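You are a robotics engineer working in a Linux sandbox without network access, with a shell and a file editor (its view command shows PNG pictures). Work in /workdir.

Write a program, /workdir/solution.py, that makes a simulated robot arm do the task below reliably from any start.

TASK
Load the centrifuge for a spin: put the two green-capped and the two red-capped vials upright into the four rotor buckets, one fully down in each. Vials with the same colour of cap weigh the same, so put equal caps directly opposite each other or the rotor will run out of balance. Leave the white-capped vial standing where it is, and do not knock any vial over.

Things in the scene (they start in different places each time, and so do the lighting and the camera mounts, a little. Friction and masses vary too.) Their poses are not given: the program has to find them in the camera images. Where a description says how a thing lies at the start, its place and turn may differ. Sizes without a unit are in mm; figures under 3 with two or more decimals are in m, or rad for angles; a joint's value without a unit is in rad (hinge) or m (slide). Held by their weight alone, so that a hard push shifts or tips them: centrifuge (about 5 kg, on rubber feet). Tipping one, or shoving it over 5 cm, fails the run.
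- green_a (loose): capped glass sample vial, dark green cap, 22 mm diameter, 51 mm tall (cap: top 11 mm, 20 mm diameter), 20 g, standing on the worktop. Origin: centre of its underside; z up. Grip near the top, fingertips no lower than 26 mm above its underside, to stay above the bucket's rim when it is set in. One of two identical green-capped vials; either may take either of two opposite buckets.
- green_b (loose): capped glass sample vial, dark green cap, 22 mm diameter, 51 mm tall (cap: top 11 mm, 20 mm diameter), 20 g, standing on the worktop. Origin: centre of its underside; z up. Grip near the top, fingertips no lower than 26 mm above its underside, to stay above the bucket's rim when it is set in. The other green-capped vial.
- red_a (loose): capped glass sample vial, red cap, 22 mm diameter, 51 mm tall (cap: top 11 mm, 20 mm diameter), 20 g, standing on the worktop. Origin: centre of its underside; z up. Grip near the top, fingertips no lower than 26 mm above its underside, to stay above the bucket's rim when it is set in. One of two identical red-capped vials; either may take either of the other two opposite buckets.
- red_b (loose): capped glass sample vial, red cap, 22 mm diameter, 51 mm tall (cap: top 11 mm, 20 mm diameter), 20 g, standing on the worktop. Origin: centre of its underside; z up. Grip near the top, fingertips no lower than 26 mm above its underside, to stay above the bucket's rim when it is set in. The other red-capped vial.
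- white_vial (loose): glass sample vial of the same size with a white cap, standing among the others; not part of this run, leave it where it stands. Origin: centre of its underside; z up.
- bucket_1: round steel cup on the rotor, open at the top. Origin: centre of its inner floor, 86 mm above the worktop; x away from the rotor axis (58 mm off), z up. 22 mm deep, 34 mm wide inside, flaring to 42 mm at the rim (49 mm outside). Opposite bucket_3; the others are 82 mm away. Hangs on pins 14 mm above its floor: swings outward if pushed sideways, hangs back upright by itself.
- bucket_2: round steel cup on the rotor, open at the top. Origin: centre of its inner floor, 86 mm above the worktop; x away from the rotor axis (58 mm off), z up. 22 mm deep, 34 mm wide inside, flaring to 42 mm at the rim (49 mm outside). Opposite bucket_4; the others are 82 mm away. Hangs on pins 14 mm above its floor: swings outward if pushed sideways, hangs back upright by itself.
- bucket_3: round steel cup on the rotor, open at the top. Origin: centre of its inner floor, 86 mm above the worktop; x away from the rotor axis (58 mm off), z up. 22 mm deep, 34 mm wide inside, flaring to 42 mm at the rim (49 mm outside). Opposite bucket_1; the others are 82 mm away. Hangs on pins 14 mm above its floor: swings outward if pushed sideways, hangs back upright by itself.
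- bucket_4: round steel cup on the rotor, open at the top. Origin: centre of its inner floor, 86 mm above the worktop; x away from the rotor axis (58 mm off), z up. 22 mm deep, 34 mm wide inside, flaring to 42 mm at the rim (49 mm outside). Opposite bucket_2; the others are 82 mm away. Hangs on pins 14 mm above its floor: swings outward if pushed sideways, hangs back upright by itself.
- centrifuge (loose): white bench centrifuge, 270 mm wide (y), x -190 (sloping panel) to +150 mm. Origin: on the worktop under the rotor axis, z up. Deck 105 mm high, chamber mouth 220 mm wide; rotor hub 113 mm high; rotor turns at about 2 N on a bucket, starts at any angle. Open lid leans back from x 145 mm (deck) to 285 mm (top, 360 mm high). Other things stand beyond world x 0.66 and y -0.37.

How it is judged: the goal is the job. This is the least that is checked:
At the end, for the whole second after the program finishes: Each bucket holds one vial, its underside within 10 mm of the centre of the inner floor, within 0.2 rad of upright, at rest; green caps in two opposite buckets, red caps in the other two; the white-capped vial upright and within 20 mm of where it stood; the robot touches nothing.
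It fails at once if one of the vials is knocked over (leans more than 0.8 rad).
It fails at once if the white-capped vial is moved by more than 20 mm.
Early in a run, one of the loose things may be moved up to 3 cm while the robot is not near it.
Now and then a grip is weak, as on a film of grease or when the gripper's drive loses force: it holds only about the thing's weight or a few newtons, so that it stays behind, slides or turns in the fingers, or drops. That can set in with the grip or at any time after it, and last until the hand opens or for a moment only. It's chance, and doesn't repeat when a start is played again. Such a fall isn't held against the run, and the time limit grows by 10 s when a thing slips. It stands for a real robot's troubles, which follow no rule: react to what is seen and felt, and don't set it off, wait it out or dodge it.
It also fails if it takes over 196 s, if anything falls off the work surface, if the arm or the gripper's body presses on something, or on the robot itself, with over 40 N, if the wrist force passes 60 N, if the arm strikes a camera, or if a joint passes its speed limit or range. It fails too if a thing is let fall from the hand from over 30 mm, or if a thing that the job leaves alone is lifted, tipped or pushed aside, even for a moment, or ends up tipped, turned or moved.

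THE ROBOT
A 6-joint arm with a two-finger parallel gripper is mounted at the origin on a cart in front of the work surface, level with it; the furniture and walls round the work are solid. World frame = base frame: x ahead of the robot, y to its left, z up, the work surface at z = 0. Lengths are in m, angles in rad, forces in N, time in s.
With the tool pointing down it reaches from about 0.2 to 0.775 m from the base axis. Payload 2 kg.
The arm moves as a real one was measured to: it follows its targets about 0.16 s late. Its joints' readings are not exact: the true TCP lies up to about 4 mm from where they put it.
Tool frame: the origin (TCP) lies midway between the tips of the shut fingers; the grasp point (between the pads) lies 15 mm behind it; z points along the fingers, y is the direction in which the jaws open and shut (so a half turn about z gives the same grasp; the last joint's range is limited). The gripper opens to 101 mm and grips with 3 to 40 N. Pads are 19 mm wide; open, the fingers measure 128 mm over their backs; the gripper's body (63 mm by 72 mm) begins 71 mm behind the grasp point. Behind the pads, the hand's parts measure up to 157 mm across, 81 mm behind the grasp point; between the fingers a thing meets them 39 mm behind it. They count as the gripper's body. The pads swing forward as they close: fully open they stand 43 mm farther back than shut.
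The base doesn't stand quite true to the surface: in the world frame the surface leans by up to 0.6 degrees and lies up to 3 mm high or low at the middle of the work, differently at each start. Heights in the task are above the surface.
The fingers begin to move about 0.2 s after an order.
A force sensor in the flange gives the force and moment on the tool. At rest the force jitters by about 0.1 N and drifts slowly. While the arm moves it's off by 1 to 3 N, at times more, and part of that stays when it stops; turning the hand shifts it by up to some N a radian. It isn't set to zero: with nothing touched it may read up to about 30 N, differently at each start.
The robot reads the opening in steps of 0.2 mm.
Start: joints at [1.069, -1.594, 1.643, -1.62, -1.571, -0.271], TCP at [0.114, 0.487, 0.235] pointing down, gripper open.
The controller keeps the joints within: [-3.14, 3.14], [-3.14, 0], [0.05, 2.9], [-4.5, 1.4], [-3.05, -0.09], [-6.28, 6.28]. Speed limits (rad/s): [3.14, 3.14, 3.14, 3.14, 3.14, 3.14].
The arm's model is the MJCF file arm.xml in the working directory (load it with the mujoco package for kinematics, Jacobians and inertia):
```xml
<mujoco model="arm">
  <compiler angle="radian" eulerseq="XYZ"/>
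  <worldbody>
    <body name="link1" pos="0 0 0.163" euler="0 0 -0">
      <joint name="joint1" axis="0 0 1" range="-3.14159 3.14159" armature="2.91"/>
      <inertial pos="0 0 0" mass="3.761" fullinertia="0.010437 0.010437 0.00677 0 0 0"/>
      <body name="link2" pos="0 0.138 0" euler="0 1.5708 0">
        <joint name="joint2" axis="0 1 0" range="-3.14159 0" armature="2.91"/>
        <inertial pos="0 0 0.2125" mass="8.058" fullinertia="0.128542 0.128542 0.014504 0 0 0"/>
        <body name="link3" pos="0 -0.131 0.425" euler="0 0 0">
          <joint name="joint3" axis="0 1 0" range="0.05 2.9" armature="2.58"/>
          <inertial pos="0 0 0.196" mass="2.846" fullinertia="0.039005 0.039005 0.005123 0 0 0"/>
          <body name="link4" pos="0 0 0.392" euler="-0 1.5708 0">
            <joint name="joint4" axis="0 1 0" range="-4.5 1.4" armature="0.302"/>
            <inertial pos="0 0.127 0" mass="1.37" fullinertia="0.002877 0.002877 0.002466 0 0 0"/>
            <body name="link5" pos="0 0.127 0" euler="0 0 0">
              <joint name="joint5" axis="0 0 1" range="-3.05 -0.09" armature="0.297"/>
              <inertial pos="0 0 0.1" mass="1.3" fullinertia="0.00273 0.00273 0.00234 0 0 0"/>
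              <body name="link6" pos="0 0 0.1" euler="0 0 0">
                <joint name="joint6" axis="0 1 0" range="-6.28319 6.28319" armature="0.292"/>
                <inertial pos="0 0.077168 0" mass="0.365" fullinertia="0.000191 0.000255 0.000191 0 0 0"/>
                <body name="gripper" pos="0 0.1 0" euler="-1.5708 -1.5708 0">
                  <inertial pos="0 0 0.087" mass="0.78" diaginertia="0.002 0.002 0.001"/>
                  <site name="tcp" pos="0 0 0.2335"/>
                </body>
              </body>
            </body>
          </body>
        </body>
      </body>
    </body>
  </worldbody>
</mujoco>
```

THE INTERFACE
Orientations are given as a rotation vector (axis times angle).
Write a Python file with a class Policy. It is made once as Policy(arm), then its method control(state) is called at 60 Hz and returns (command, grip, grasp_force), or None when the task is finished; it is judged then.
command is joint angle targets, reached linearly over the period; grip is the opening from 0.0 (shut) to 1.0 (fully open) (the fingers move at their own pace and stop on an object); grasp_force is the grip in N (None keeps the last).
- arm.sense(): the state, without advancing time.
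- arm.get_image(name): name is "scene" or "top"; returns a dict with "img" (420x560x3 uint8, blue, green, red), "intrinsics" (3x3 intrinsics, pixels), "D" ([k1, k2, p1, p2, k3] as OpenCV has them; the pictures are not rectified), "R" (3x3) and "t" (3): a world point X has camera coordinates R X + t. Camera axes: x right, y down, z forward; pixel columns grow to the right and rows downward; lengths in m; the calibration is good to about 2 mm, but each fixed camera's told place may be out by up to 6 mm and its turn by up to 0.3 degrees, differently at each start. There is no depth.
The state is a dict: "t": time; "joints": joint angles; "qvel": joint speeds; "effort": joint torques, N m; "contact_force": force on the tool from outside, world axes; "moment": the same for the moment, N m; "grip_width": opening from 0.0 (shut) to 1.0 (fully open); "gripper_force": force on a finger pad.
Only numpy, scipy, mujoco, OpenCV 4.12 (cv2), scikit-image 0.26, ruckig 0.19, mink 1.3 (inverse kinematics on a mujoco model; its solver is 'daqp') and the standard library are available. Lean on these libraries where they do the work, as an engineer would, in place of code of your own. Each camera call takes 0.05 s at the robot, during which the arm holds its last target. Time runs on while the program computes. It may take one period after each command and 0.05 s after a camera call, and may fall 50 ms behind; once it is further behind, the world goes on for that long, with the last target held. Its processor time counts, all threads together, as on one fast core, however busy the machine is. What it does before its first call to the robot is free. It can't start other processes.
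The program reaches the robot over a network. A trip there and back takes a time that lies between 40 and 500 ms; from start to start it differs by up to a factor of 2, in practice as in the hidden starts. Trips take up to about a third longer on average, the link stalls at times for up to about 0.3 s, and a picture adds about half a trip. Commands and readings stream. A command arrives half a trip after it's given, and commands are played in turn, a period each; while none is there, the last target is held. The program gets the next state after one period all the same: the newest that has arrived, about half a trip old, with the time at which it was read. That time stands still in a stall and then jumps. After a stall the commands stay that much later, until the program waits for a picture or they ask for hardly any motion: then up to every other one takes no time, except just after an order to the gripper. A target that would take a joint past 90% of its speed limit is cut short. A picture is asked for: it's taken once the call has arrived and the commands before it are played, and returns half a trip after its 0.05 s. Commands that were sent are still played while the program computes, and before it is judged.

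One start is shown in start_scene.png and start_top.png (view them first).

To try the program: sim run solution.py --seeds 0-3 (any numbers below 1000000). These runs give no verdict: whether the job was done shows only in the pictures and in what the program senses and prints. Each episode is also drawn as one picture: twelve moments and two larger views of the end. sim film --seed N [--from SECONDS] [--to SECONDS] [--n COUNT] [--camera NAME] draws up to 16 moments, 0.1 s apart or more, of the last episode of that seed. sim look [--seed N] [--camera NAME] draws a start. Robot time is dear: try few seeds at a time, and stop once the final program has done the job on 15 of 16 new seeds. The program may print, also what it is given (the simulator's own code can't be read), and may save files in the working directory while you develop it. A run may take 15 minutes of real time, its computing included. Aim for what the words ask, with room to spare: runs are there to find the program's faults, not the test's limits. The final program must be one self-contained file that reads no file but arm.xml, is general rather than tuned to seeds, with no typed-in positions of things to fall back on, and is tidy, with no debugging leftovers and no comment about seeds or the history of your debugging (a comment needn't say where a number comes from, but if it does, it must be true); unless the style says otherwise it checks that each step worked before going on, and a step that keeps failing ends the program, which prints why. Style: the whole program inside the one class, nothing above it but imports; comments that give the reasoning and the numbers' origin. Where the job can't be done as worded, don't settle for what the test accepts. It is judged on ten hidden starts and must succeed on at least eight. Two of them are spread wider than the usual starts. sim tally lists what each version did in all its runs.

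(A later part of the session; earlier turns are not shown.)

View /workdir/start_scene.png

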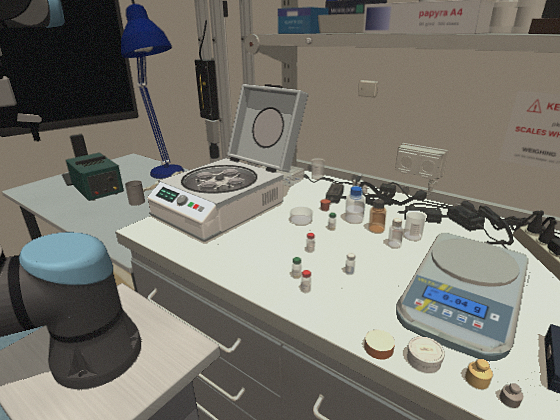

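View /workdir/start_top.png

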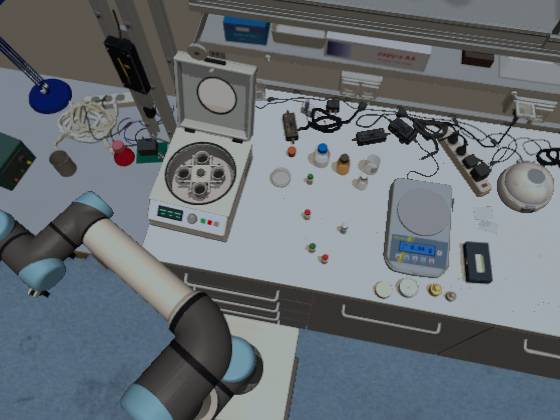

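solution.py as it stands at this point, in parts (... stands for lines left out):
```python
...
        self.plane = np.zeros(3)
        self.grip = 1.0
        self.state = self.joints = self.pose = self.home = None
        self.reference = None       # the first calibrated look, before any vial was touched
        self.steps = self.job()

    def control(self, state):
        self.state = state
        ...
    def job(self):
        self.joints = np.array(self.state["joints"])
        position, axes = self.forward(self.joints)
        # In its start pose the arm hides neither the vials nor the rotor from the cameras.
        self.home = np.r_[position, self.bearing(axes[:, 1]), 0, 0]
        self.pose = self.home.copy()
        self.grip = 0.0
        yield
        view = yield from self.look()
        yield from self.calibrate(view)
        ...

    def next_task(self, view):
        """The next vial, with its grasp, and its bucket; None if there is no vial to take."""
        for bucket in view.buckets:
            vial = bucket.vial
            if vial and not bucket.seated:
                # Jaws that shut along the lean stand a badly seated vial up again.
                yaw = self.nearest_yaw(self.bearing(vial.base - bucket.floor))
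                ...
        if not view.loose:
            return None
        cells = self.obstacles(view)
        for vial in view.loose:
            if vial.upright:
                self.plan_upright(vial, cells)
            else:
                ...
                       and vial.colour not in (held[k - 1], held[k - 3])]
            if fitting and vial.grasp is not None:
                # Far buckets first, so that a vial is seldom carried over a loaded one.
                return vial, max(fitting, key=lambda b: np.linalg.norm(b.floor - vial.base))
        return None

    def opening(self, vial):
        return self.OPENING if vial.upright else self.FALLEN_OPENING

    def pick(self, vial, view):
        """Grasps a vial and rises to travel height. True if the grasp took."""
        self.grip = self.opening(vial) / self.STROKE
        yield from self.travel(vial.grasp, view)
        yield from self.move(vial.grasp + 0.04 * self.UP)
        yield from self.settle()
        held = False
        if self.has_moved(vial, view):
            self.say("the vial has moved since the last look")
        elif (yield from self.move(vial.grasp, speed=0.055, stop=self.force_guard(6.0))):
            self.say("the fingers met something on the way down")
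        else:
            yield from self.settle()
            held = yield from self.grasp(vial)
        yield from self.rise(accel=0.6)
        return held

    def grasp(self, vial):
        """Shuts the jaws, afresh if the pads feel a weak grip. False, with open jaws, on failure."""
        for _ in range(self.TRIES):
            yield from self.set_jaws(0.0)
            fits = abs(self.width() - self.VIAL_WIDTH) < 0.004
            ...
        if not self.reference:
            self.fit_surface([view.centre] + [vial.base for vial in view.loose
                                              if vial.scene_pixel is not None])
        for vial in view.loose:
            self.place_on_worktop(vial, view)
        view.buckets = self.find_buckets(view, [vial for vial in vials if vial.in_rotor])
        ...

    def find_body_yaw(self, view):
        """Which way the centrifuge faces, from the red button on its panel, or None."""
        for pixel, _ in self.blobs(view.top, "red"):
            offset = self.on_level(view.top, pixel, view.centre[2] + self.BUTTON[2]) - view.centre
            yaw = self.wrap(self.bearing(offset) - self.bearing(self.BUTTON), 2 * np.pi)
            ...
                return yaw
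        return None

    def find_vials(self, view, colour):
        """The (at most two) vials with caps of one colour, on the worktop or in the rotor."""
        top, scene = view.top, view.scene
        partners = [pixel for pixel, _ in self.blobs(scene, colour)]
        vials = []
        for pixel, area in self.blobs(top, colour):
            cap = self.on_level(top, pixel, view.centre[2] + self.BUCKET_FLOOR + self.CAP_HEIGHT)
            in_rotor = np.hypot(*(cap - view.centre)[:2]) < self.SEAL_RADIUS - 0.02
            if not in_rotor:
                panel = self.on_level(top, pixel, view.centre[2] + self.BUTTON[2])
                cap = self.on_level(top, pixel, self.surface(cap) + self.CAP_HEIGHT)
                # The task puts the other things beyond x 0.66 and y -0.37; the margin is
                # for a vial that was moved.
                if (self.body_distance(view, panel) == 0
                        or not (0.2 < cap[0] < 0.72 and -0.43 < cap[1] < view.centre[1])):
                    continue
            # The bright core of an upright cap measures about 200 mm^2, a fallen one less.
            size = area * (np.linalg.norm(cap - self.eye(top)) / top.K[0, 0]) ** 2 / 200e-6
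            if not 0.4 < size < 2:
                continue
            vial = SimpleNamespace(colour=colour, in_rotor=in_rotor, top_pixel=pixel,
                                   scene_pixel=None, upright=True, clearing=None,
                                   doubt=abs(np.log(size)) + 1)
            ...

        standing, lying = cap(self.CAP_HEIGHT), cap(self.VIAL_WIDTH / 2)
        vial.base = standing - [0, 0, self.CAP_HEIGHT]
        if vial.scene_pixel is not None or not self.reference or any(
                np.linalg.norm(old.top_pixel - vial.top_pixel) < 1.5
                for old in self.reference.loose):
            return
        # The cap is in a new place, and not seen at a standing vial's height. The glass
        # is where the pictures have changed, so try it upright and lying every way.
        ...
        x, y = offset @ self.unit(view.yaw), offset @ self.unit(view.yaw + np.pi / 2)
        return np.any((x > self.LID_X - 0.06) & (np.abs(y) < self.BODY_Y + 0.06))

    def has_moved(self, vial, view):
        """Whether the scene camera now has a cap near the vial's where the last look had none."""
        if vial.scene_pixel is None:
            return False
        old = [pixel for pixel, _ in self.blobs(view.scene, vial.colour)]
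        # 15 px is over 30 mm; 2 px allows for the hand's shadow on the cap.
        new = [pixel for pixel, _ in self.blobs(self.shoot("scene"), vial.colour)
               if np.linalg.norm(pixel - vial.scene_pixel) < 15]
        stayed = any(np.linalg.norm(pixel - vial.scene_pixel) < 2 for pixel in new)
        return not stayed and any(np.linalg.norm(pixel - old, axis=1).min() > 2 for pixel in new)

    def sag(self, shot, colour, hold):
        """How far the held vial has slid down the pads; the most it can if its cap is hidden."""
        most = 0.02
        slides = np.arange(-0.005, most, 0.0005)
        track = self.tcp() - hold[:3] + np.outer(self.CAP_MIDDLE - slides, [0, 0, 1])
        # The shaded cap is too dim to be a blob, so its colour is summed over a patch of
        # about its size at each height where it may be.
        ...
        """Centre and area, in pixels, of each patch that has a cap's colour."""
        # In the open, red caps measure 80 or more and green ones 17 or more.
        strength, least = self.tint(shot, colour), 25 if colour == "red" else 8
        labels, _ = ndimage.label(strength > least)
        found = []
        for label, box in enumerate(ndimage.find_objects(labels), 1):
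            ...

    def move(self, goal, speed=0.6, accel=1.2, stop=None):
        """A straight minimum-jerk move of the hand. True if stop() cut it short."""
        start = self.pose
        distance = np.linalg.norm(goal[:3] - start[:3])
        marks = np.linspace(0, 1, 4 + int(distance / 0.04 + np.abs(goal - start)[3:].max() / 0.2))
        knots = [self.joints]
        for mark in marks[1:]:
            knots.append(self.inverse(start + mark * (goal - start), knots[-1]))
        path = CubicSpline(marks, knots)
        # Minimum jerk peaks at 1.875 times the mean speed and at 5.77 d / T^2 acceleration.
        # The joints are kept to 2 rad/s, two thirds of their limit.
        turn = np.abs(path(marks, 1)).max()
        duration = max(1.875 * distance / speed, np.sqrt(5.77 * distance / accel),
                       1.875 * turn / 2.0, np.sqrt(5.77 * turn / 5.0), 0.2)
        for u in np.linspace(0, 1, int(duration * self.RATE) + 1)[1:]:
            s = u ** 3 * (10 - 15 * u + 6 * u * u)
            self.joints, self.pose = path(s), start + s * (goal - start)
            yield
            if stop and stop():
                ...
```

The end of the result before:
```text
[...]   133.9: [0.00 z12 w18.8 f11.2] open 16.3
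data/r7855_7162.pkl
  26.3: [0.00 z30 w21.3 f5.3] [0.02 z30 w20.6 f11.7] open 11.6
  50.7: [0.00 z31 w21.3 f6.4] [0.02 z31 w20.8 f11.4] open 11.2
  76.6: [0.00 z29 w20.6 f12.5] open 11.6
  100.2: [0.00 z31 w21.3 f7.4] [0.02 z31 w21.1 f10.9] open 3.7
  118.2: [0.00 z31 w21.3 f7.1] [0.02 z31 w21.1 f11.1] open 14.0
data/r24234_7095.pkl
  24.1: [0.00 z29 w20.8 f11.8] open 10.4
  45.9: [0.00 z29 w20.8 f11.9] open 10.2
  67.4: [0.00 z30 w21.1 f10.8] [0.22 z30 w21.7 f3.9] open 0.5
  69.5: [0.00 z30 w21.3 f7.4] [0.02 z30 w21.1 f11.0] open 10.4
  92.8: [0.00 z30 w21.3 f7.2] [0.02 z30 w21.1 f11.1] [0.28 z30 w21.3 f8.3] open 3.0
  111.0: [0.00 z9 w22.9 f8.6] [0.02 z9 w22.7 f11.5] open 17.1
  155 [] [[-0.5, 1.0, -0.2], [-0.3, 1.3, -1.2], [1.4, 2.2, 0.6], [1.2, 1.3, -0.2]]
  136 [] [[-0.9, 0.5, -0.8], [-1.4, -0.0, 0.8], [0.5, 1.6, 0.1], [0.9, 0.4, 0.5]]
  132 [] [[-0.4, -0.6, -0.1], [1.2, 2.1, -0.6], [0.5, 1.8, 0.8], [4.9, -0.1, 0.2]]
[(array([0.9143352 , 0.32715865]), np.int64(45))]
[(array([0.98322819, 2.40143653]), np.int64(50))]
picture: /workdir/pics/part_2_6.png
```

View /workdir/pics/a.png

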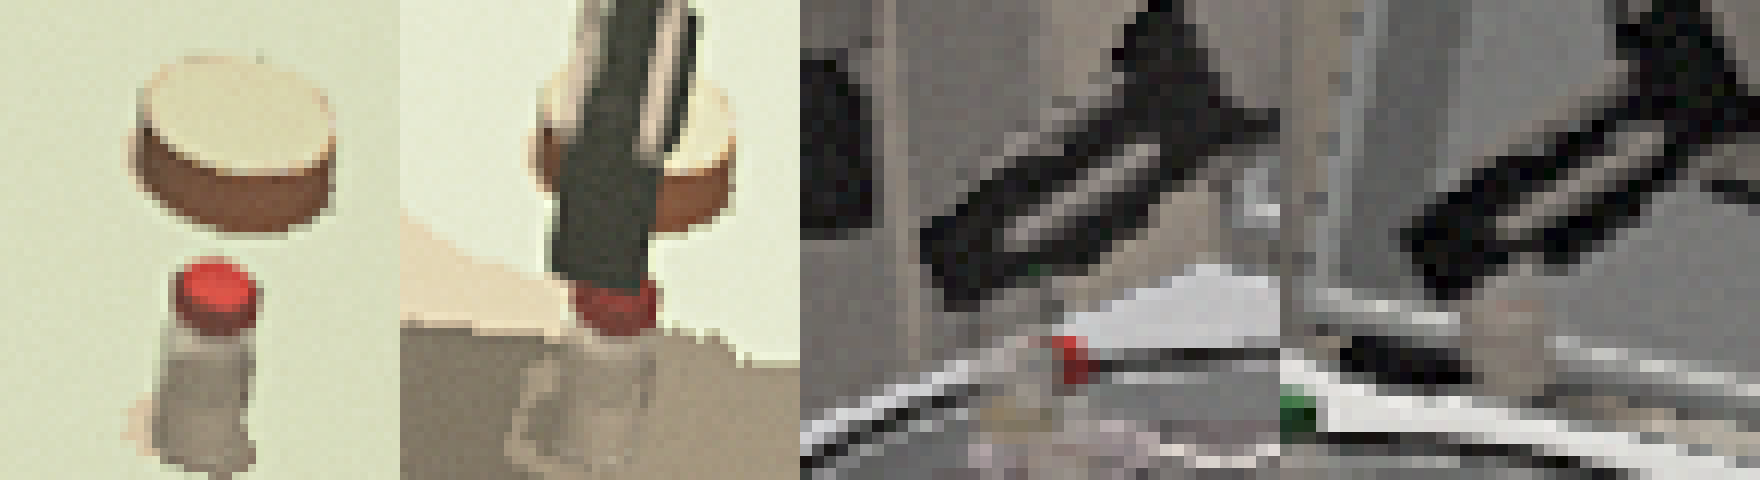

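```bash
cd /workdir; python - <<'E'
s=open('solution.py').read()
def rep(a,b):
    global s
    assert s.count(a)==1,a
    s=s.replace(a,b)
def block(a,b,new):
    global s
    assert s.count(a)==1,a
    i=s.index(a); j=s.index(b,i); s=s[:i]+new+s[j:]
block("        # In its start pose the arm hides","        self.grip = 0.0",'''        self.pose = np.r_[position, self.bearing(axes[:, 1]), 0, 0]
        # Swung a little left of its start, the arm hides nothing of the work from the cameras.
        swing = 0.15
        self.home = np.r_[Rotation.from_euler("z", swing).apply(position), self.pose[3] + swing, 0, 0]
''')
rep("        self.grip = 0.0\n        yield\n","        self.grip = 0.0\n")
block("        for bucket in view.buckets:\n            vial = bucket.vial\n","        for vial in view.loose:\n            if vial.upright",'''        cells = self.obstacles(view) if view.loose else None
''')
rep('''key=lambda b: np.linalg.norm(b.floor - vial.base))
''','''key=lambda b: np.linalg.norm(b.floor - vial.base))
        for bucket in view.buckets:
            vial = bucket.vial
            if vial and not bucket.seated:
                # Jaws that shut along the lean stand a badly seated vial up again.
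                yaw = self.nearest_yaw(self.bearing(vial.base - bucket.floor))
                vial.grasp = self.above(vial.base, self.GRIP_HEIGHT, yaw)
                return vial, bucket
''')
block("        yield from self.move(vial.grasp + 0.04 * self.UP)",'''            self.say("the fingers met''','''        yield from self.settle()
        if self.has_moved(vial, view):
            self.say("the vial has moved since the last look")
            return False
        yield from self.move(vial.grasp + 0.035 * self.UP)
        yield from self.settle()
        held = False
        if (yield from self.move(vial.grasp, speed=0.05, stop=self.force_guard(6.0))):
''')
block("    def has_moved","    def sag",'''    def has_moved(self, vial, view):
        """Whether the scene camera now has a cap near the vial's where the last look had none."""
        # A vial that a fresh look has found in the same place is not doubted a second time.
        if vial.scene_pixel is None or np.linalg.norm(vial.base - self.doubted) < 0.003:
            return False
        old = [pixel for pixel, _ in self.blobs(view.scene, vial.colour)]
        # 20 px is over 30 mm; 2 px allows for the arm's shadow on the cap.
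        new = [pixel for pixel, _ in self.blobs(self.shoot("scene"), vial.colour)
               if np.linalg.norm(pixel - vial.scene_pixel) < 20]
        stayed = any(np.linalg.norm(pixel - vial.scene_pixel) < 2 for pixel in new)
        if stayed or all(np.linalg.norm(pixel - old, axis=1).min() < 2 for pixel in new):
            return False
        self.doubted = vial.base
        return True

''')
rep('''before any vial was touched
''','''before any vial was touched
        self.doubted = np.full(3, np.inf)
''')
block("        for pixel, _ in self.blobs(view.top, \"red\"):","    def find_vials",'''        for shot in (view.top, view.scene):
            for pixel, _ in self.blobs(shot, "red"):
                offset = self.on_level(shot, pixel, view.centre[2] + self.BUTTON[2]) - view.centre
                yaw = self.wrap(self.bearing(offset) - self.bearing(self.BUTTON), 2 * np.pi)
                if abs(np.hypot(*offset[:2]) - np.hypot(*self.BUTTON[:2])) < 0.02 and abs(yaw) < 0.8:
                    return yaw
        return None

''')
rep('''                # The task puts the other things beyond x 0.66 and y -0.37; the margin is
                # for a vial that was moved.
                if (self.body_distance(view, panel) == 0
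                        or not (0.2 < cap[0] < 0.72 and -0.43 < cap[1] < view.centre[1])):''','''                # A loose vial stands beside the centrifuge, within the arm's reach.
                if (self.body_distance(view, panel) == 0 or cap[1] > view.centre[1]
                        or cap[0] < 0.2 or np.hypot(*cap[:2]) > 0.8):''')
rep('''            # The bright core of an upright cap measures about 200 mm^2, a fallen one less.
''','''            # The bright core of an upright cap measures about 200 mm^2. A much smaller patch
            # is a button or a label, unless it is new: then it may be a cap on its side.
''')
rep("            if not 0.4 < size < 2:",'''            new = self.reference and all(np.linalg.norm(pixel - old) > 2
                                         for old, _ in self.blobs(self.reference.top, colour))
            if not (0.3 if new or in_rotor else 0.6) < size < 2:''')
rep('''            new = self.reference and all(np.linalg.norm(pixel - old) > 2
                                         for old, _ in self.blobs(self.reference.top, colour))
''','''            new = bool(self.reference) and all(np.linalg.norm(pixel - old) > 1.5 for old in known)
''')
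rep('''        vials = []
        for pixel, area''','''        known = self.reference and [pixel for pixel, _ in self.blobs(self.reference.top, colour)]
        vials = []
        for pixel, area''')
rep('''in_rotor=in_rotor, top_pixel=pixel,''','''in_rotor=in_rotor, new=new, top_pixel=pixel,''')
rep('''        if vial.scene_pixel is not None or not self.reference or any(
                np.linalg.norm(old.top_pixel - vial.top_pixel) < 1.5
                for old in self.reference.loose):
''','''        if vial.scene_pixel is not None or not vial.new:
''')
rep('''        labels, _ = ndimage.label(strength > least)''','''        # Coloured lights tint whole shadows, so a cap is measured against its surroundings.
        strength = strength - cv2.medianBlur(np.uint8(strength.clip(0, 255)), 21)
        labels, _ = ndimage.label(strength > least)''')
block("        start = self.pose\n","        path = CubicSpline",'''        start = self.pose
        distance = np.linalg.norm(goal[:3] - start[:3])
        marks = np.linspace(0, 1, 4 + int(distance / 0.04 + np.abs(goal - start)[3:].max() / 0.2))
        # A line that would pass within 0.3 m of the base axis is bowed outwards.
        line = start[:2] + np.outer(marks, (goal - start)[:2])
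        radii = np.linalg.norm(line, axis=1)
        bow = max(min(0.3, radii[0], radii[-1]) - radii.min(), 0) / radii.min() * line[radii.argmin()]

        def pose_at(s):
            return start + s * (goal - start) + np.sin(np.pi * s) * np.r_[bow, 0, 0, 0, 0]

        knots = [self.joints]
        for mark in marks[1:]:
            knots.append(self.inverse(pose_at(mark), knots[-1]))
''')
rep("path(s), start + s * (goal - start)","path(s), pose_at(s)")
open('solution.py','w').write(s)
E
python dev/off2.py $(ls data/r*pkl | grep -v -e _486 ) | cut -c1-170; awk 'length>100{print FILENAME": "FNR": "length}' solution.py
```

```bash
cd /workdir; cat solution.py
```

```text
data/r10583_3489.pkl
 moved 0.0 [0.0, 0.023, 0.0, 0.0]
  23 [('g', True, 0.03, 0.8, True), ('g', True, 0.09, 0.0, True), ('r', True, 0.07, 0.4, True), ('r', True, 0.1, 0.6, True)] 
  39 [('g', True, 0.03, 0.7, True), ('g', True, 0.09, 0.7, True), ('r', True, 0.05, 0.5, True), ('r', True, 0.07, 0.4, True)] 
  58 [('g', True, 0.07, 11.9, True), ('g', False, 1.2, 0.0, True), ('r', True, 0.07, 0.4, True), ('r', False, 2.13, 0.0, False)] 
  74 [('g', True, 0.07, 11.6, True), ('g', False, 1.2, 0.0, True), ('r', False, 1.38, 0.0, True), ('r', False, 2.13, 0.0, False)] 
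data/r10583_7376.pkl
 moved 0.0 [0.0, 0.023, 0.0, 0.0]
  23 [('g', True, 0.03, 0.8, True), ('g', True, 0.09, 0.0, True), ('r', True, 0.07, 0.4, True), ('r', True, 0.1, 0.6, True)] 
  45 [('g', True, 0.09, 0.6, True), ('r', True, 0.01, 0.5, True), ('r', True, 0.07, 0.4, True)] 
  67 [('g', True, 0.03, 0.5, True), ('r', True, 0.05, 0.5, True)] 
  93 [('g', True, 0.03, 0.4, True)] 
  111 [('g', False, 1.51, 0.0, True)] 
  145 [] [[1.4, 3.0, -0.4], [0.9, 2.9, -0.0], [0.8, 2.2, -0.7], [0.1, 3.8, -0.8]]
data/r12238_5864.pkl
 moved 0.016 [0.0, 0.0, 0.0, 0.0]
  19 [('g', True, 0.03, 2.7, True), ('g', True, 0.07, 0.0, True), ('r', True, 0.06, 1.4, True), ('r', True, 0.09, 16.5, True)] 
  43 [('g', True, 0.03, 2.7, True), ('r', True, 0.04, 16.7, True), ('r', True, 0.11, 1.5, True)] 
  66 [('r', True, 0.01, 1.5, True), ('r', True, 0.04, 16.5, True)] 
  89 [('r', True, 0.04, 16.6, True)] 
  110 [] [[-1.3, 0.8, -0.1], [-0.2, 0.5, 2.3], [-1.9, -1.5, 0.0], [-0.4, 3.5, 2.0]]
data/r1544_7544.pkl
 moved 0.0 [0.017, 0.0, 0.0, 0.0]
  22 [('g', True, 0.04, 1.2, True), ('g', True, 0.1, 0.3, True), ('r', True, 0.08, 0.9, True), ('r', True, 0.21, 0.9, True)] 
  47 [('g', True, 0.04, 1.2, True), ('r', True, 0.08, 0.9, True), ('r', True, 0.16, 0.9, True)] 
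  71 [('g', True, 0.04, 0.5, True), ('r', True, 0.21, 0.9, True)] 
  95 [('r', True, 0.25, 0.9, True)] 
  109 [('r', True, 0.25, 0.9, True)] 
  124 [('r', True, 0.25, 0.9, True)] 
  137 [('r', True, 0.16, 0.9, True)] 
  152 [('r', True, 0.25, 0.9, True)] 
data/r22901_5502.pkl
 moved 0.0 [0.02, 0.0, 0.0, 0.0]
  23 [('g', True, 0.02, 0.3, True), ('g', True, 0.02, 1.0, True), ('r', True, 0.08, 0.7, True), ('r', True, 0.12, 0.4, True)] 
  45 [('g', True, 0.02, 1.0, True), ('r', True, 0.08, 0.7, True), ('r', True, 0.12, 0.3, True)] 
  68 [('g', True, 0.02, 1.1, True), ('r', True, 0.08, 0.7, True)] 
  90 [('r', True, 0.08, 0.7, True)] 
  112 [] [[0.1, 1.8, 0.2], [-0.0, 1.4, -0.4], [0.1, 2.3, 0.3], [0.0, 2.7, 0.4]]
data/r24234_7095.pkl
 moved 0.024 [0.0, 0.0, 0.0, 0.0]
  17 [('g', True, 0.03, 3.0, True), ('g', True, 0.06, 2.9, True), ('r', True, 0.03, 6.7, True), ('r', True, 0.06, 4.3, True)] 
  39 [('g', True, 0.03, 3.0, True), ('r', True, 0.03, 6.8, True), ('r', True, 0.06, 2.8, True)] 
  60 [('g', True, 0.03, 3.0, True), ('r', True, 0.03, 6.8, True)] 
  84 [('r', True, 0.03, 4.9, True)] 
  104 [('r', False, 1.29, 0.0, True)] 
  132 [] [[-0.4, -0.6, -0.1], [1.1, 2.1, -0.6], [0.5, 1.8, 0.8], [4.9, -0.1, 0.3]]
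data/r47370_5054.pkl
 moved 0.0 [0.0, 0.02, 0.0, 0.0]
  19 [('g', True, 0.0, 5.1, True), ('g', True, 0.12, 5.3, True), ('r', True, 0.0, 1.5, True), ('r', True, 0.1, 0.6, True)] 
  40 [('g', True, 0.0, 5.2, True), ('g', True, 0.12, 4.9, True), ('r', True, 0.0, 1.5, True)] 
  62 [('g', True, 0.0, 5.1, True), ('g', True, 0.07, 5.3, True)] 
  82 [('g', True, 0.12, 0.8, True)] 
  98 [('g', False, 1.11, 0.0, True)] 
  98 [('g', False, 1.31, 0.0, True)] 
  98 [('g', False, 1.17, 0.0, True)] 
  98 [('g', False, 1.24, 0.0, True)] 
data/r47370_8267.pkl
 moved 0.0 [0.0, 0.02, 0.0, 0.0]
  19 [('g', True, 0.0, 4.9, True), ('g', True, 0.12, 5.0, True), ('r', True, 0.0, 1.7, True), ('r', True, 0.1, 0.6, True)] 
  42 [('g', True, 0.0, 4.9, True), ('g', True, 0.12, 5.0, True), ('r', True, 0.0, 1.7, True)] 
  65 [('g', True, 0.05, 5.4, True), ('g', True, 0.07, 4.9, True)] 
  87 [('g', True, 0.06, 0.7, True)] 
  104 [('g', False, 1.02, 0.0, True)] 
  124 [('g', False, 1.37, 0.0, True)] 
  155 [] [[-0.5, 1.0, -0.2], [-0.4, 1.2, -0.7], [1.4, 2.2, 0.6], [1.0, 1.3, 0.1]]
data/r6435_5211.pkl
 moved 0.0 [0.021, 0.0, 0.0, 0.0]
  18 [('g', True, 0.02, 1.1, True), ('g', True, 0.08, 1.8, True), ('r', True, 0.02, 11.2, True), ('r', True, 0.02, 0.3, True)] 
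  38 [('g', True, 0.04, 1.1, True), ('g', True, 0.08, 1.8, True), ('r', True, 0.02, 11.6, True)] 
  57 [('g', True, 0.08, 1.8, True), ('r', True, 0.08, 10.2, True)] 
  78 [('r', True, 0.08, 11.9, True)] 
  99 [] [[-1.8, 0.6, -0.4], [-0.9, 2.0, -1.3], [-0.1, 0.6, 0.1], [-1.6, -1.3, -0.4]]
data/r7517_5237.pkl
 moved 0.0 [0.0, 0.029, 0.0, 0.0]
  19 [('g', True, 0.01, 40.0, True), ('g', True, 0.04, 7.7, True), ('r', True, 0.01, 2.7, True), ('r', True, 0.09, 18.1, True)] 
  40 [('g', True, 0.02, 7.7, True), ('g', True, 0.07, 41.6, True), ('r', True, 0.03, 16.8, True)] 
  60 [('g', True, 0.07, 37.6, True), ('r', True, 0.09, 17.2, True)] 
  80 [('g', True, 0.07, 37.9, True)] 
  102 [] [[-2.7, -0.4, 0.3], [0.8, 1.5, -0.6], [-1.5, 0.9, -0.2], [1.6, 3.8, -1.4]]
data/r7855_7162.pkl
 moved 0.0 [0.0, 0.0, 0.0, 0.024]
  18 [('g', True, 0.08, 0.0, True), ('g', True, 0.11, 0.9, True), ('r', True, 0.01, 0.5, True), ('r', True, 0.04, 10.5, True)] 
  42 [('g', True, 0.11, 0.9, True), ('r', True, 0.01, 0.4, True), ('r', True, 0.04, 11.5, True)] 
  67 [('g', True, 0.11, 0.8, True), ('r', True, 0.04, 11.7, True)] 
  92 [('r', True, 0.04, 12.7, True)] 
  110 [('r', True, 0.02, 11.2, True)] 
  136 [] [[-0.9, 0.5, -0.7], [-1.4, 0.0, 0.8], [0.5, 1.6, 0.1], [0.9, 0.4, 0.5]]
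data/r9735_5071.pkl
 moved 0.0 [0.0, 0.018, 0.0, 0.0]
  19 [('g', True, 0.02, 0.2, True), ('g', True, 0.07, 1.3, True), ('r', True, 0.05, 5.5, True), ('r', True, 0.09, 0.0, True)] 
  40 [('g', True, 0.03, 0.0, True), ('g', True, 0.07, 1.3, True), ('r', True, 0.05, 5.5, True)] 
  60 [('g', True, 0.02, 0.0, True), ('r', True, 0.05, 5.5, True)] 
  81 [('r', True, 0.05, 5.5, True)] 
  101 [] [[-0.1, 0.7, 0.8], [0.9, 1.2, -0.6], [-0.4, 1.0, 2.1], [1.0, 2.6, 0.7]]
solution.py: 108: 102
solution.py: 193: 101
solution.py: 304: 103
solution.py: 346: 101
solution.py: 490: 101
solution.py: 545: 105
solution.py: 661: 101
solution.py: 690: 104
solution.py: 858: 102
solution.py: 918: 101
solution.py: 927: 102
```

```text
import itertools
from types import SimpleNamespace

import cv2
import mujoco
import numpy as np
from scipy import ndimage
from scipy.interpolate import CubicSpline
from scipy.optimize import least_squares
from scipy.spatial import KDTree
from scipy.spatial.transform import Rotation


class Policy:
    """Loads four vials into the centrifuge, equal caps opposite each other.

    The cameras' told poses can put a point over 10 mm off, and a vial has 6 mm of
    play in a bucket, so the robot first shows its fingertips to both cameras and
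    corrects their poses. Then it repeats: stand aside, look, move one vial. Each
    step is planned from the latest look alone, so a vial that stayed behind, fell
    or sits badly is simply dealt with again, and the last look is the final check.

    The job is a generator that yields once per control period. A hand pose is
    [x, y, z, yaw, tilt_x, tilt_y]: the TCP, the bearing of the jaws' travel, and a
    rotation vector that leans the hand away from straight down. Units: m, rad, N, s.
    """

    class Failure(Exception):
        """The job cannot go on; the message says why."""

    RATE = 60
    CAMERAS = ("top", "scene")
    COLOURS = ("green", "red")

    # From the task description.
    STROKE = 0.101
    VIAL_WIDTH = 0.022
    BUCKET_ORBIT = 0.058
    BUCKET_FLOOR = 0.086
    BUCKET_RADIUS = 0.017
    BODY_X = (-0.19, 0.285)         # centrifuge, from its panel to the top of its lid
    BODY_Y = 0.135
    LID_X = 0.145
    WRIST_LENGTH = 0.3335           # from the fifth joint's axis to the TCP

    # Measured in the camera pictures.
    TIP_HALF = (0.0095, 0.012)      # half sides of the block that the shut fingertips form
    SEAL_RADIUS = 0.1143            # the black seal round the chamber mouth
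    SEAL_HEIGHT = 0.106
    BORE_HEIGHT = 0.016             # where a bucket's wall cuts off the view of its dark floor
    BUTTON = (-0.158, -0.075, 0.08)  # the red button, in the centrifuge's frame

    # The cap spans 40 to 51 mm; its top is lit best, so its colour centres above the middle.
    CAP_MIDDLE = 0.0455
    CAP_HEIGHT = 0.0465
    # On a vial the pads stand about 2 mm behind the TCP, so they end 30 mm above its
    # underside: 4 mm more than the task's least, and still 10 mm on the glass.
    GRIP_HEIGHT = 0.028
    # A fallen vial is taken with the hand leaning 35 degrees towards its cap. Once the vial
    # is upright the hand leans 55 degrees, which still clears the caps in the rotor.
    FALLEN_LEAN = np.radians(35)
    # The TCP then goes 34 mm from the underside and 4 mm past the axis, which keeps the pads'
    # corners 3 mm off the worktop and, in the bucket, 27 mm above the underside.
    FALLEN_GRIP = (0.034, 0.004)
    # 9 mm of play on each side, and narrow enough to pass a vial that stands 50 mm away.
    OPENING = 0.040
    FALLEN_OPENING = 0.033          # less, since a fallen vial may lie close beside something
    GRIP_FORCE = 12.0               # sixty times a vial's weight
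    # A carried vial's underside then clears the caps in the rotor (137 mm) by 25 mm.
    TRAVEL_HEIGHT = 0.19
    UP = np.array([0, 0, 1.0, 0, 0, 0])
    TRIES = 4                       # failures in a row that end the job

    def __init__(self, arm):
        self.arm = arm
        self.model = mujoco.MjModel.from_xml_path("arm.xml")
        self.data = mujoco.MjData(self.model)
        self.correction = {name: np.zeros(6) for name in self.CAMERAS}
        self.plane = np.zeros(3)
        self.grip = 1.0
        self.state = self.joints = self.pose = self.home = None
        self.reference = None       # the first calibrated look, before any vial was touched
        self.doubted = np.full(3, np.inf)
        self.steps = self.job()

    def control(self, state):
        self.state = state
        try:
            next(self.steps)
        except StopIteration:
            return None
        except self.Failure as why:
            self.say(f"giving up: {why}")
            return None
        return self.joints, self.grip, self.GRIP_FORCE

    def say(self, text):
        print(f"{self.state['t']:6.1f} s  {text}")

    # ------------------------------------------------------------------ the job

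    def job(self):
        self.joints = np.array(self.state["joints"])
        position, axes = self.forward(self.joints)
        self.pose = np.r_[position, self.bearing(axes[:, 1]), 0, 0]
        # Swung a little left of its start, the arm hides nothing of the work from the cameras.
        swing = 0.15
        self.home = np.r_[Rotation.from_euler("z", swing).apply(position), self.pose[3] + swing, 0, 0]
        self.grip = 0.0
        view = yield from self.look()
        yield from self.calibrate(view)

        best, failures = -1, 0
        while True:
            view = yield from self.look()
            self.reference = self.reference or view
            loaded = sum(bucket.seated for bucket in view.buckets)
            if loaded == 4:
                break
            failures = 0 if loaded > best else failures + 1
            best = max(best, loaded)
            if failures >= self.TRIES:
                raise self.Failure(f"no vial got into its bucket in {failures} tries")
            task = self.next_task(view)
            if task is None:
                self.say(f"{loaded} seated; no other vial is in sight where the hand can take it")
                yield from self.wait(1.0)
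                continue
            vial, bucket = task
            self.say(f"{loaded} seated; next the {'' if vial.upright else 'fallen '}"
                     f"{vial.colour} vial at {vial.base.round(3)}")
            if (yield from self.pick(vial, view)):
                if vial.clearing is None:
                    yield from self.load(vial, bucket, view)
                else:
                    yield from self.lay_clear(vial, view)
                yield from self.set_jaws(self.opening(vial))
                yield from self.rise()
        colours = [bucket.vial.colour for bucket in view.buckets]
        if colours[:2] != colours[2:]:
            raise self.Failure("a dropped vial has put the rotor out of balance")
        self.say("done: four vials seated, equal caps opposite")

    def next_task(self, view):
        """The next vial, with its grasp, and its bucket; None if there is no vial to take."""
        cells = self.obstacles(view) if view.loose else None
        for vial in view.loose:
            if vial.upright:
                self.plan_upright(vial, cells)
            else:
                self.plan_fallen(vial, cells, view)
        held = [bucket.vial and bucket.vial.colour for bucket in view.buckets]
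        # The freest vial goes first, and fallen ones last: each makes room for the rest.
        for vial in sorted(view.loose, key=lambda vial: (not vial.upright, vial.crowding)):
            fitting = [bucket for k, bucket in enumerate(view.buckets)
                       if not held[k] and held[k - 2] in (None, vial.colour)
                       and vial.colour not in (held[k - 1], held[k - 3])]
            if fitting and vial.grasp is not None:
                # Far buckets first, so that a vial is seldom carried over a loaded one.
                return vial, max(fitting, key=lambda b: np.linalg.norm(b.floor - vial.base))
        for bucket in view.buckets:
            vial = bucket.vial
            if vial and not bucket.seated:
                # Jaws that shut along the lean stand a badly seated vial up again.
                yaw = self.nearest_yaw(self.bearing(vial.base - bucket.floor))
                vial.grasp = self.above(vial.base, self.GRIP_HEIGHT, yaw)
                return vial, bucket
        return None

    def opening(self, vial):
        return self.OPENING if vial.upright else self.FALLEN_OPENING

    def pick(self, vial, view):
        """Grasps a vial and rises to travel height. True if the grasp took."""
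        self.grip = self.opening(vial) / self.STROKE
        yield from self.travel(vial.grasp, view)
        yield from self.settle()
        if self.has_moved(vial, view):
            self.say("the vial has moved since the last look")
            return False
        yield from self.move(vial.grasp + 0.035 * self.UP)
        yield from self.settle()
        held = False
        if (yield from self.move(vial.grasp, speed=0.05, stop=self.force_guard(6.0))):
            self.say("the fingers met something on the way down")
        else:
            yield from self.settle()
            held = yield from self.grasp(vial)
        yield from self.rise(accel=0.6)
        return held

    def grasp(self, vial):
        """Shuts the jaws, afresh if the pads feel a weak grip. False, with open jaws, on failure."""
        for _ in range(self.TRIES):
            yield from self.set_jaws(0.0)
            fits = abs(self.width() - self.VIAL_WIDTH) < 0.004
            if fits and self.state["gripper_force"] > self.GRIP_FORCE / 2:
                return True
            self.say(f"poor grip: {1000 * self.width():.1f} mm, "
                     f"{self.state['gripper_force']:.1f} N")
            yield from self.set_jaws(self.opening(vial))
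            if not fits:
                break
        return False

    def load(self, vial, bucket, view):
        """Stands the held vial in its bucket, or else back where it stood."""
        hold = self.holding_pose(vial, bucket, view)
        if (yield from self.set_down(vial, bucket.floor, hold, view)):
            return
        yield from self.rise(accel=0.6)
        hold = vial.grasp - np.r_[vial.base, 0, 0, 0]
        if not (vial.upright and (yield from self.set_down(vial, vial.base, hold, view))):
            raise self.Failure("there is no safe place to put the held vial")

    def lay_clear(self, vial, view):
        """Lays the held, fallen vial where there is room to take it with the leaning hand."""
        self.say(f"no room to right it there; laying it at {vial.clearing[:2].round(3)}")
        yield from self.travel(vial.clearing, view, accel=0.7, stop=self.lost)
        if not self.lost():
            yield from self.move(vial.clearing + 0.015 * self.UP, accel=0.7, stop=self.lost)
            yield from self.settle()
            yield from self.creep(vial.clearing[2] + 0.003, vial.clearing[2])

    def holding_pose(self, vial, bucket, view):
        """The hand's pose, measured from the vial's underside, that has it upright in a bucket."""
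        if vial.upright:
            # With the jaws across the scene camera's view the cap shows between the pads.
            sight = self.bearing(bucket.floor - self.eye(view.scene))
            return self.above(np.zeros(3), self.GRIP_HEIGHT, self.nearest_yaw(sight + np.pi / 2))
        side, turn = self.righting_turn(vial.axis, view)
        along, past = self.FALLEN_GRIP
        return np.r_[-past * self.unit(side)[:2], along, vial.grasp[3] + turn,
                     self.lean(side, np.pi / 2 - self.FALLEN_LEAN)]

    def set_down(self, vial, floor, hold, view):
        """Lowers the held vial onto a floor. False if it is not safe to open the hand there."""
        seat = np.r_[floor, 0, 0, 0] + hold
        yield from self.travel(seat, view, accel=0.7, stop=self.lost, righting=not vial.upright)
        yield from self.settle()
        if self.lost():
            self.say("the vial is no longer in the hand")
            return True
        shot = self.shoot("scene")
        seal = view.centre + [0, 0, self.SEAL_HEIGHT]
        if floor is not vial.base and np.linalg.norm(self.seal_shift(shot, seal)) > 2:
            self.say("the centrifuge has moved since the last look")
            return False
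        sag = self.sag(shot, vial.colour, hold)
        # Fast only while the vial is above the rim, 22 mm up, and the fingers are above where
        # its cap would be if it dropped in. The heights are good to about 2 mm.
        yield from self.move(seat + (sag + 0.026) * self.UP, accel=0.7, stop=self.lost)
        yield from self.settle()
        felt = yield from self.creep(seat[2] + sag + 0.003, seat[2] - 0.002)
        if self.lost():
            self.say("the vial has dropped from the hand")
            return True
        height = self.pose[2] - seat[2]
        self.say(f"vial seen {1000 * sag:.1f} mm low in the hand; support "
                 f"{'felt' if felt else 'not felt'} at {1000 * height:+.1f} mm")
        # A weak grip gives way before anything is felt, which leaves the vial on the floor too.
        # Support 10 mm early is the bucket's flare or rim, unless the vial has slid to its cap.
        on_cap = self.width() < self.VIAL_WIDTH - 0.0025
        return height < (0.02 if on_cap else sag + 0.01)

    # ----------------------------------------------------------- grasp planning

    def obstacles(self, view):
        """Rows of (x, y, height) for the places on the worktop where something stands."""
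        # Something stands where the column above the worktop differs from the worktop in
        # both pictures. Shadows lie flat, so they fill no column.
        levels = np.arange(0.005, 0.11, 0.01)
        grid = np.stack(np.meshgrid(np.arange(0.2, 0.8, 0.004), np.arange(-0.5, 0.3, 0.004),
                                    [0.0]), axis=-1).reshape(-1, 3)
        grid[:, 2] = self.surface(grid.T)
        columns = grid[:, None] + levels[:, None] * [0, 0, 1]
        filled = np.all([self.sample(self.foreground(shot), self.project(shot, columns)) > 0.5
                         for shot in (view.top, view.scene)], axis=0)
        # Glass leaves gaps, so a column only ends at its second empty level.
        height = (filled * (np.cumsum(~filled, axis=1) < 2) * levels).max(axis=1)
        height[self.body_distance(view, grid) == 0] = levels[-1]
        return np.c_[grid[:, :2], height][height > 0.02]

    def plan_upright(self, vial, cells):
        """Chooses the grasp that keeps the open hand farthest from other things."""
        offset = cells[:, :2] - vial.base[:2]
        others = (0.02 < np.hypot(*offset.T)) & (np.hypot(*offset.T) < 0.12)
        offset, height = offset[others], cells[others, 2]
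        # From 30 mm above the pads' ends the knuckles stand out 16 mm beyond the pads' backs.
        reach = self.OPENING / 2 + np.where(height > 0.055, 0.030, 0.014)
        yaws = np.radians(np.arange(0, 180, 5))
        along = np.abs(self.unit(yaws)[:, :2] @ offset.T) - reach
        across = np.abs(self.unit(yaws + np.pi / 2)[:, :2] @ offset.T) - 0.012
        gap = np.hypot(np.maximum(along, 0), np.maximum(across, 0))
        cost = np.exp(-gap / 0.008).sum(axis=1)
        yaw = self.nearest_yaw(yaws[cost.argmin()])
        vial.grasp, vial.crowding = self.above(vial.base, self.GRIP_HEIGHT, yaw), cost.min()

    def plan_fallen(self, vial, cells, view):
        """Chooses the leaning grasp; without room for it, a straight one and a clearing."""
        # The vial's own cells, with the false height that two views give a thing, are left out.
        middle = vial.base + 0.025 * vial.axis
< truncated lines 303-641 >
...[0, 0, 1])
        # The shaded cap is too dim to be a blob, so its colour is summed over a patch of
        # about its size at each height where it may be.
        patch = np.array(list(itertools.product((-0.004, 0, 0.004), (-0.004, 0, 0.004),
                                                (-0.005, -0.002, 0.002, 0.005))))
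        tint = self.sample(self.tint(shot, colour), self.project(shot, track[:, None] + patch))
        tint = tint.mean(axis=1)
        return max(slides[tint.argmax()], 0.0) if tint.max() > 4 else most

    # ------------------------------------------------------- pictures and rays

    def shoot(self, name):
        shot = self.camera(self.arm.get_image(name), self.correction[name])
        return self.develop(shot)

    def develop(self, shot):
        """Adds the picture lightly smoothed: as it is, in grey, and with the worktop neutral."""
        shot.smooth = cv2.GaussianBlur(np.float32(shot.told["img"]), (0, 0), 0.6)
        shot.grey = shot.smooth.mean(axis=2)
        # Most of the bench in front of the robot is bare white worktop.
        patch = np.stack(np.meshgrid(np.linspace(0.35, 0.6, 15), np.linspace(-0.35, 0, 15), [0]), -1)
        u, v = self.project(shot, patch.reshape(-1, 3)).round().astype(int).T
        white = np.median(shot.smooth[v, u], axis=0)
        shot.colour = shot.smooth * (white.mean() / white)
        return shot

    @staticmethod
    def unlike(image, other):
        """A mask of where two pictures differ by over 7 %, with its small gaps filled."""
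        mask = (np.abs(image - other) > 0.07 * other).any(axis=2)
        return cv2.morphologyEx(np.float32(mask), cv2.MORPH_CLOSE, np.ones((3, 3)))

    def foreground(self, shot):
        """A mask of the small things: a median twice a bottle's size leaves only the worktop."""
        return self.unlike(shot.smooth, np.float32(cv2.medianBlur(shot.told["img"], 51)))

    @staticmethod
    def camera(told, correction):
        """A camera as told, then turned about its own centre and shifted, in its own axes."""
        turn = Rotation.from_rotvec(correction[:3]).as_matrix()
        return SimpleNamespace(told=told, K=told["intrinsics"], D=told["D"],
                               R=turn @ told["R"], t=turn @ told["t"] + correction[3:])

    @staticmethod
    def eye(shot):
        return -shot.R.T @ shot.t

    @staticmethod
    def project(shot, points):
        """Pixels of world points. OpenCV's lens model, without the Jacobian that cv2 spends time on."""
        local = points @ shot.R.T + shot.t
        x, y = local[..., 0] / local[..., 2], local[..., 1] / local[..., 2]
        k1, k2, p1, p2, k3 = shot.D
        r2 = x * x + y * y
        radial = 1 + r2 * (k1 + r2 * (k2 + r2 * k3))
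        u = x * radial + 2 * p1 * x * y + p2 * (r2 + 2 * x * x)
        v = y * radial + 2 * p2 * x * y + p1 * (r2 + 2 * y * y)
        return np.stack([u, v], axis=-1) * np.diag(shot.K)[:2] + shot.K[:2, 2]

    @staticmethod
    def ray(shot, pixel):
        flat = cv2.undistortPoints(np.float64(pixel).reshape(1, 1, 2), shot.K, shot.D)
        return shot.R.T @ np.r_[flat.ravel(), 1]

    def on_level(self, shot, pixel, z):
        eye, ray = self.eye(shot), self.ray(shot, pixel)
        return eye + ray * (z - eye[2]) / ray[2]

    def triangulate(self, top, top_pixel, scene, scene_pixel):
        """The point midway between two rays where they pass closest, and the gap between them."""
        eyes = np.array([self.eye(top), self.eye(scene)])
        rays = np.array([self.ray(top, top_pixel), self.ray(scene, scene_pixel)])
        lengths = np.linalg.lstsq(rays.T * [1, -1], eyes[1] - eyes[0], rcond=None)[0]
        ends = eyes + lengths[:, None] * rays
        return ends.mean(axis=0), np.linalg.norm(ends[0] - ends[1])

    @staticmethod
    def sample(image, pixels):
        return ndimage.map_coordinates(image, [pixels[..., 1], pixels[..., 0]], order=1,
                                       mode="nearest")

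    @staticmethod
    def tint(shot, colour):
        """How strongly each pixel has a cap's colour."""
        blue, green, red = cv2.split(shot.colour)
        if colour == "green":
            return green - np.maximum(red, blue)
        # The bench's orange and amber things have more green than blue, which counts against them.
        return red - green - 1.5 * np.maximum(green - blue, 0)

    def blobs(self, shot, colour):
        """Centre and area, in pixels, of each patch that has a cap's colour."""
        # In the open, red caps measure 80 or more and green ones 17 or more.
        strength, least = self.tint(shot, colour), 25 if colour == "red" else 8
        # Coloured lights tint whole shadows, so a cap is measured against its surroundings.
        strength = strength - cv2.medianBlur(np.uint8(strength.clip(0, 255)), 21)
        labels, _ = ndimage.label(strength > least)
        found = []
        for label, box in enumerate(ndimage.find_objects(labels), 1):
            patch = np.where(labels[box] == label, strength[box], 0)
            core = patch > patch.max() / 2
            if not 6 <= core.sum() <= 90 or patch.max() < 1.4 * least:
                continue
            b, g, r = shot.colour[box][core].mean(axis=0)
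            # Hue as (g - b) / |r - g|: near 0 on red caps, 0.55 to 0.8 on green ones.
            if g - b > (0.14 if colour == "red" else 1.2) * abs(r - g):
                continue
            # Capped weights make the shaded side of a cap count nearly as much as its top.
            row, column = ndimage.center_of_mass(np.minimum(patch, 0.6 * patch.max()))
            found.append((np.array([column + box[1].start, row + box[0].start]), core.sum()))
        return found

    @staticmethod
    def outline(corners, values=None, step=0.5):
        """Points along the corners' convex hull, their outward normals, and interpolated values."""
        order = cv2.convexHull(np.float32(corners), returnPoints=False).ravel()
        loop = np.r_[order, order[0]]
        sides = np.diff(corners[loop], axis=0)
        lengths = np.linalg.norm(sides, axis=1)
        marks = np.r_[0, np.cumsum(lengths)]
        at = np.arange(step / 2, marks[-1], step)
        side = np.searchsorted(marks, at) - 1
        points = np.stack([np.interp(at, marks, axis) for axis in corners[loop].T], axis=1)
        normals = sides[side, ::-1] * [1, -1] / lengths[side, None]
        return points, normals, None if values is None else np.interp(at, marks, values[loop])

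    def fit_dark(self, shot, points, normals, reach):
        """The shift that lays an outline on the edge of a dark shape."""
        def contrast(shift):
            step = (self.sample(shot.grey, points + shift + 0.7 * normals)
                    - self.sample(shot.grey, points + shift - 0.7 * normals))
            # The root keeps one bright stretch of background from outvoting the rest.
            return (np.sign(step) * (np.sqrt(np.abs(step) + 4) - 2)).mean(axis=-1)

        return self.best_shift(contrast, reach)

    @staticmethod
    def best_shift(score, reach):
        """The shift within reach, in pixels, that scores highest; coarse to fine."""
        best = np.zeros(2)
        for step, count in ((1.0, reach), (0.3, 4), (0.07, 4)):
            ticks = step * np.arange(-count, count + 1)
            shifts = best + np.stack(np.meshgrid(ticks, ticks), axis=-1).reshape(-1, 2)
            best = shifts[score(shifts[:, None]).argmax()]
        return best

    # ----------------------------------------------------------------- geometry

    @staticmethod
    def unit(bearing):
        return np.stack([np.cos(bearing), np.sin(bearing), np.zeros_like(bearing)], axis=-1)

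    @staticmethod
    def bearing(vector):
        return np.arctan2(vector[1], vector[0])

    @staticmethod
    def wrap(angle, period):
        return (angle + period / 2) % period - period / 2

    def circle(self, centre, radius, count):
        return centre + radius * self.unit(np.linspace(0, 2 * np.pi, count, endpoint=False))

    def nearest_yaw(self, yaw):
        """Of the two turns that give the same grasp, the one nearer to the present turn."""
        return self.pose[3] + self.wrap(yaw - self.pose[3], np.pi)

    @staticmethod
    def above(point, height, yaw):
        return np.r_[point[:2], point[2] + height, yaw, 0, 0]

    def lean(self, side, angle):
        """The tilt that leans the hand, from its fingertips, towards a bearing."""
        return angle * self.unit(side + np.pi / 2)[:2]

    def wrist(self, pose):
        return pose[:3] - self.WRIST_LENGTH * self.axes(pose)[:, 2]

    def tcp(self):
        return self.forward(self.state["joints"])[0]

    def axes(self, pose):
        jaws, down = self.unit(pose[3]), np.array([0, 0, -1.0])
        lean = Rotation.from_rotvec([pose[4], pose[5], 0]).as_matrix()
        return lean @ np.c_[np.cross(jaws, down), jaws, down]

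    def forward(self, joints):
        self.data.qpos[:] = joints
        mujoco.mj_kinematics(self.model, self.data)
        return self.data.site_xpos[0].copy(), self.data.site_xmat[0].reshape(3, 3).copy()

    def inverse(self, pose, joints):
        """Newton steps from nearby joint angles, which keeps the arm in its posture."""
        goal, jacobian = self.axes(pose), np.zeros((6, 6))
        for _ in range(10):
            position, axes = self.forward(joints)
            error = np.r_[pose[:3] - position, Rotation.from_matrix(goal @ axes.T).as_rotvec()]
            if np.abs(error).max() < 1e-5:
                low, high = self.model.jnt_range.T
                if np.all((low + 0.03 < joints) & (joints < high - 0.03)):
                    return joints
                break
            mujoco.mj_comPos(self.model, self.data)
            mujoco.mj_jacSite(self.model, self.data, jacobian[:3], jacobian[3:], 0)
            joints = joints + np.linalg.solve(jacobian, error)
        raise self.Failure(f"the arm cannot reach {pose[:3].round(3)}")

    # ------------------------------------------------------------------- motion

    def move(self, goal, speed=0.6, accel=1.2, stop=None):
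        """A straight minimum-jerk move of the hand. True if stop() cut it short."""
        start = self.pose
        distance = np.linalg.norm(goal[:3] - start[:3])
        marks = np.linspace(0, 1, 4 + int(distance / 0.04 + np.abs(goal - start)[3:].max() / 0.2))
        # A line that would pass within 0.3 m of the base axis is bowed outwards.
        line = start[:2] + np.outer(marks, (goal - start)[:2])
        radii = np.linalg.norm(line, axis=1)
        bow = max(min(0.3, radii[0], radii[-1]) - radii.min(), 0) / radii.min() * line[radii.argmin()]

        def pose_at(s):
            return start + s * (goal - start) + np.sin(np.pi * s) * np.r_[bow, 0, 0, 0, 0]

        knots = [self.joints]
        for mark in marks[1:]:
            knots.append(self.inverse(pose_at(mark), knots[-1]))
        path = CubicSpline(marks, knots)
        # Minimum jerk peaks at 1.875 times the mean speed and at 5.77 d / T^2 acceleration.
        # The joints are kept to 2 rad/s, two thirds of their limit.
        turn = np.abs(path(marks, 1)).max()
        duration = max(1.875 * distance / speed, np.sqrt(5.77 * distance / accel),
                       1.875 * turn / 2.0, np.sqrt(5.77 * turn / 5.0), 0.2)
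        for u in np.linspace(0, 1, int(duration * self.RATE) + 1)[1:]:
            s = u ** 3 * (10 - 15 * u + 6 * u * u)
            self.joints, self.pose = path(s), pose_at(s)
            yield
            if stop and stop():
                return True
        return False

    def rise(self, accel=1.2):
        yield from self.move(np.r_[self.pose[:2], self.TRAVEL_HEIGHT, self.pose[3:]], accel=accel)

    def travel(self, pose, view, accel=1.2, stop=None, righting=False):
        """Goes over a pose at travel height, round the lid's corner if that is in the way."""
        goal = np.r_[pose[:2], self.TRAVEL_HEIGHT, pose[3:]]
        if righting or self.near_lid(view, np.linspace(self.pose[:3], goal[:3], 30)):
            # Beside the rotor there is also room to turn a fallen vial upright.
            beside = view.centre - (self.BODY_Y + 0.085) * self.unit(view.yaw + np.pi / 2)
            if (yield from self.move(np.r_[beside[:2], goal[2:]], accel=accel, stop=stop)):
                return
        yield from self.move(goal, accel=accel, stop=stop)

    def creep(self, near, lowest):
        """Lowers the held vial until it is lost, supported or at lowest. True if supported."""
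        forces = []
        for _ in range(8):
            forces.append(self.state["contact_force"][2])
            yield
        free = np.mean(forces)
        while not self.lost():
            # The link and the arm take half a second to stop, and the contact is as stiff as
            # 9 N/mm: hence 3 mm/s below near, where the touch is expected, and 7 mm/s above.
            speed, limit = (0.007, 3.0) if self.pose[2] > near else (0.003, 1.5)
            forces.append(self.state["contact_force"][2])
            if np.mean(forces[-3:]) - free > limit:
                # The commands have run on since the touch; go back to where it was felt.
                yield from self.move(self.pose + (self.tcp()[2] - self.pose[2]) * self.UP)
                return True
            if self.pose[2] <= lowest:
                yield from self.settle()
                break
            self.pose = self.pose - speed / self.RATE * self.UP
            self.joints = self.inverse(self.pose, self.joints)
            yield
        return False

    def force_guard(self, limit):
        """A test for a force that differs from the present reading, since the sensor has no zero."""
        free = np.array(self.state["contact_force"])
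        return lambda: np.linalg.norm(self.state["contact_force"] - free) > limit

    def arrived(self):
        return (np.abs(self.state["joints"] - self.joints).max() < 5e-4
                and np.abs(self.state["qvel"]).max() < 0.02)

    def settle(self):
        """Waits until the readings, which come late by a varying time, show the arm at its target."""
        for _ in range(3 * self.RATE):
            if self.arrived():
                return
            yield

    def wait(self, seconds):
        for _ in range(round(seconds * self.RATE)):
            yield

    def width(self):
        return self.state["grip_width"] * self.STROKE

    def lost(self):
        return self.width() < 0.015

    def set_jaws(self, width):
        """Orders an opening and waits until the fingers have moved and come to rest."""
        self.grip = width / self.STROKE
        before = last = self.width()
        since = began = self.state["t"]
        while self.state["t"] - began < 3:
            yield
            if abs(self.width() - last) > 0.0003:
                last, since = self.width(), self.state["t"]
            if abs(last - before) > 0.003 and self.state["t"] - since > 0.3:
                return
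```

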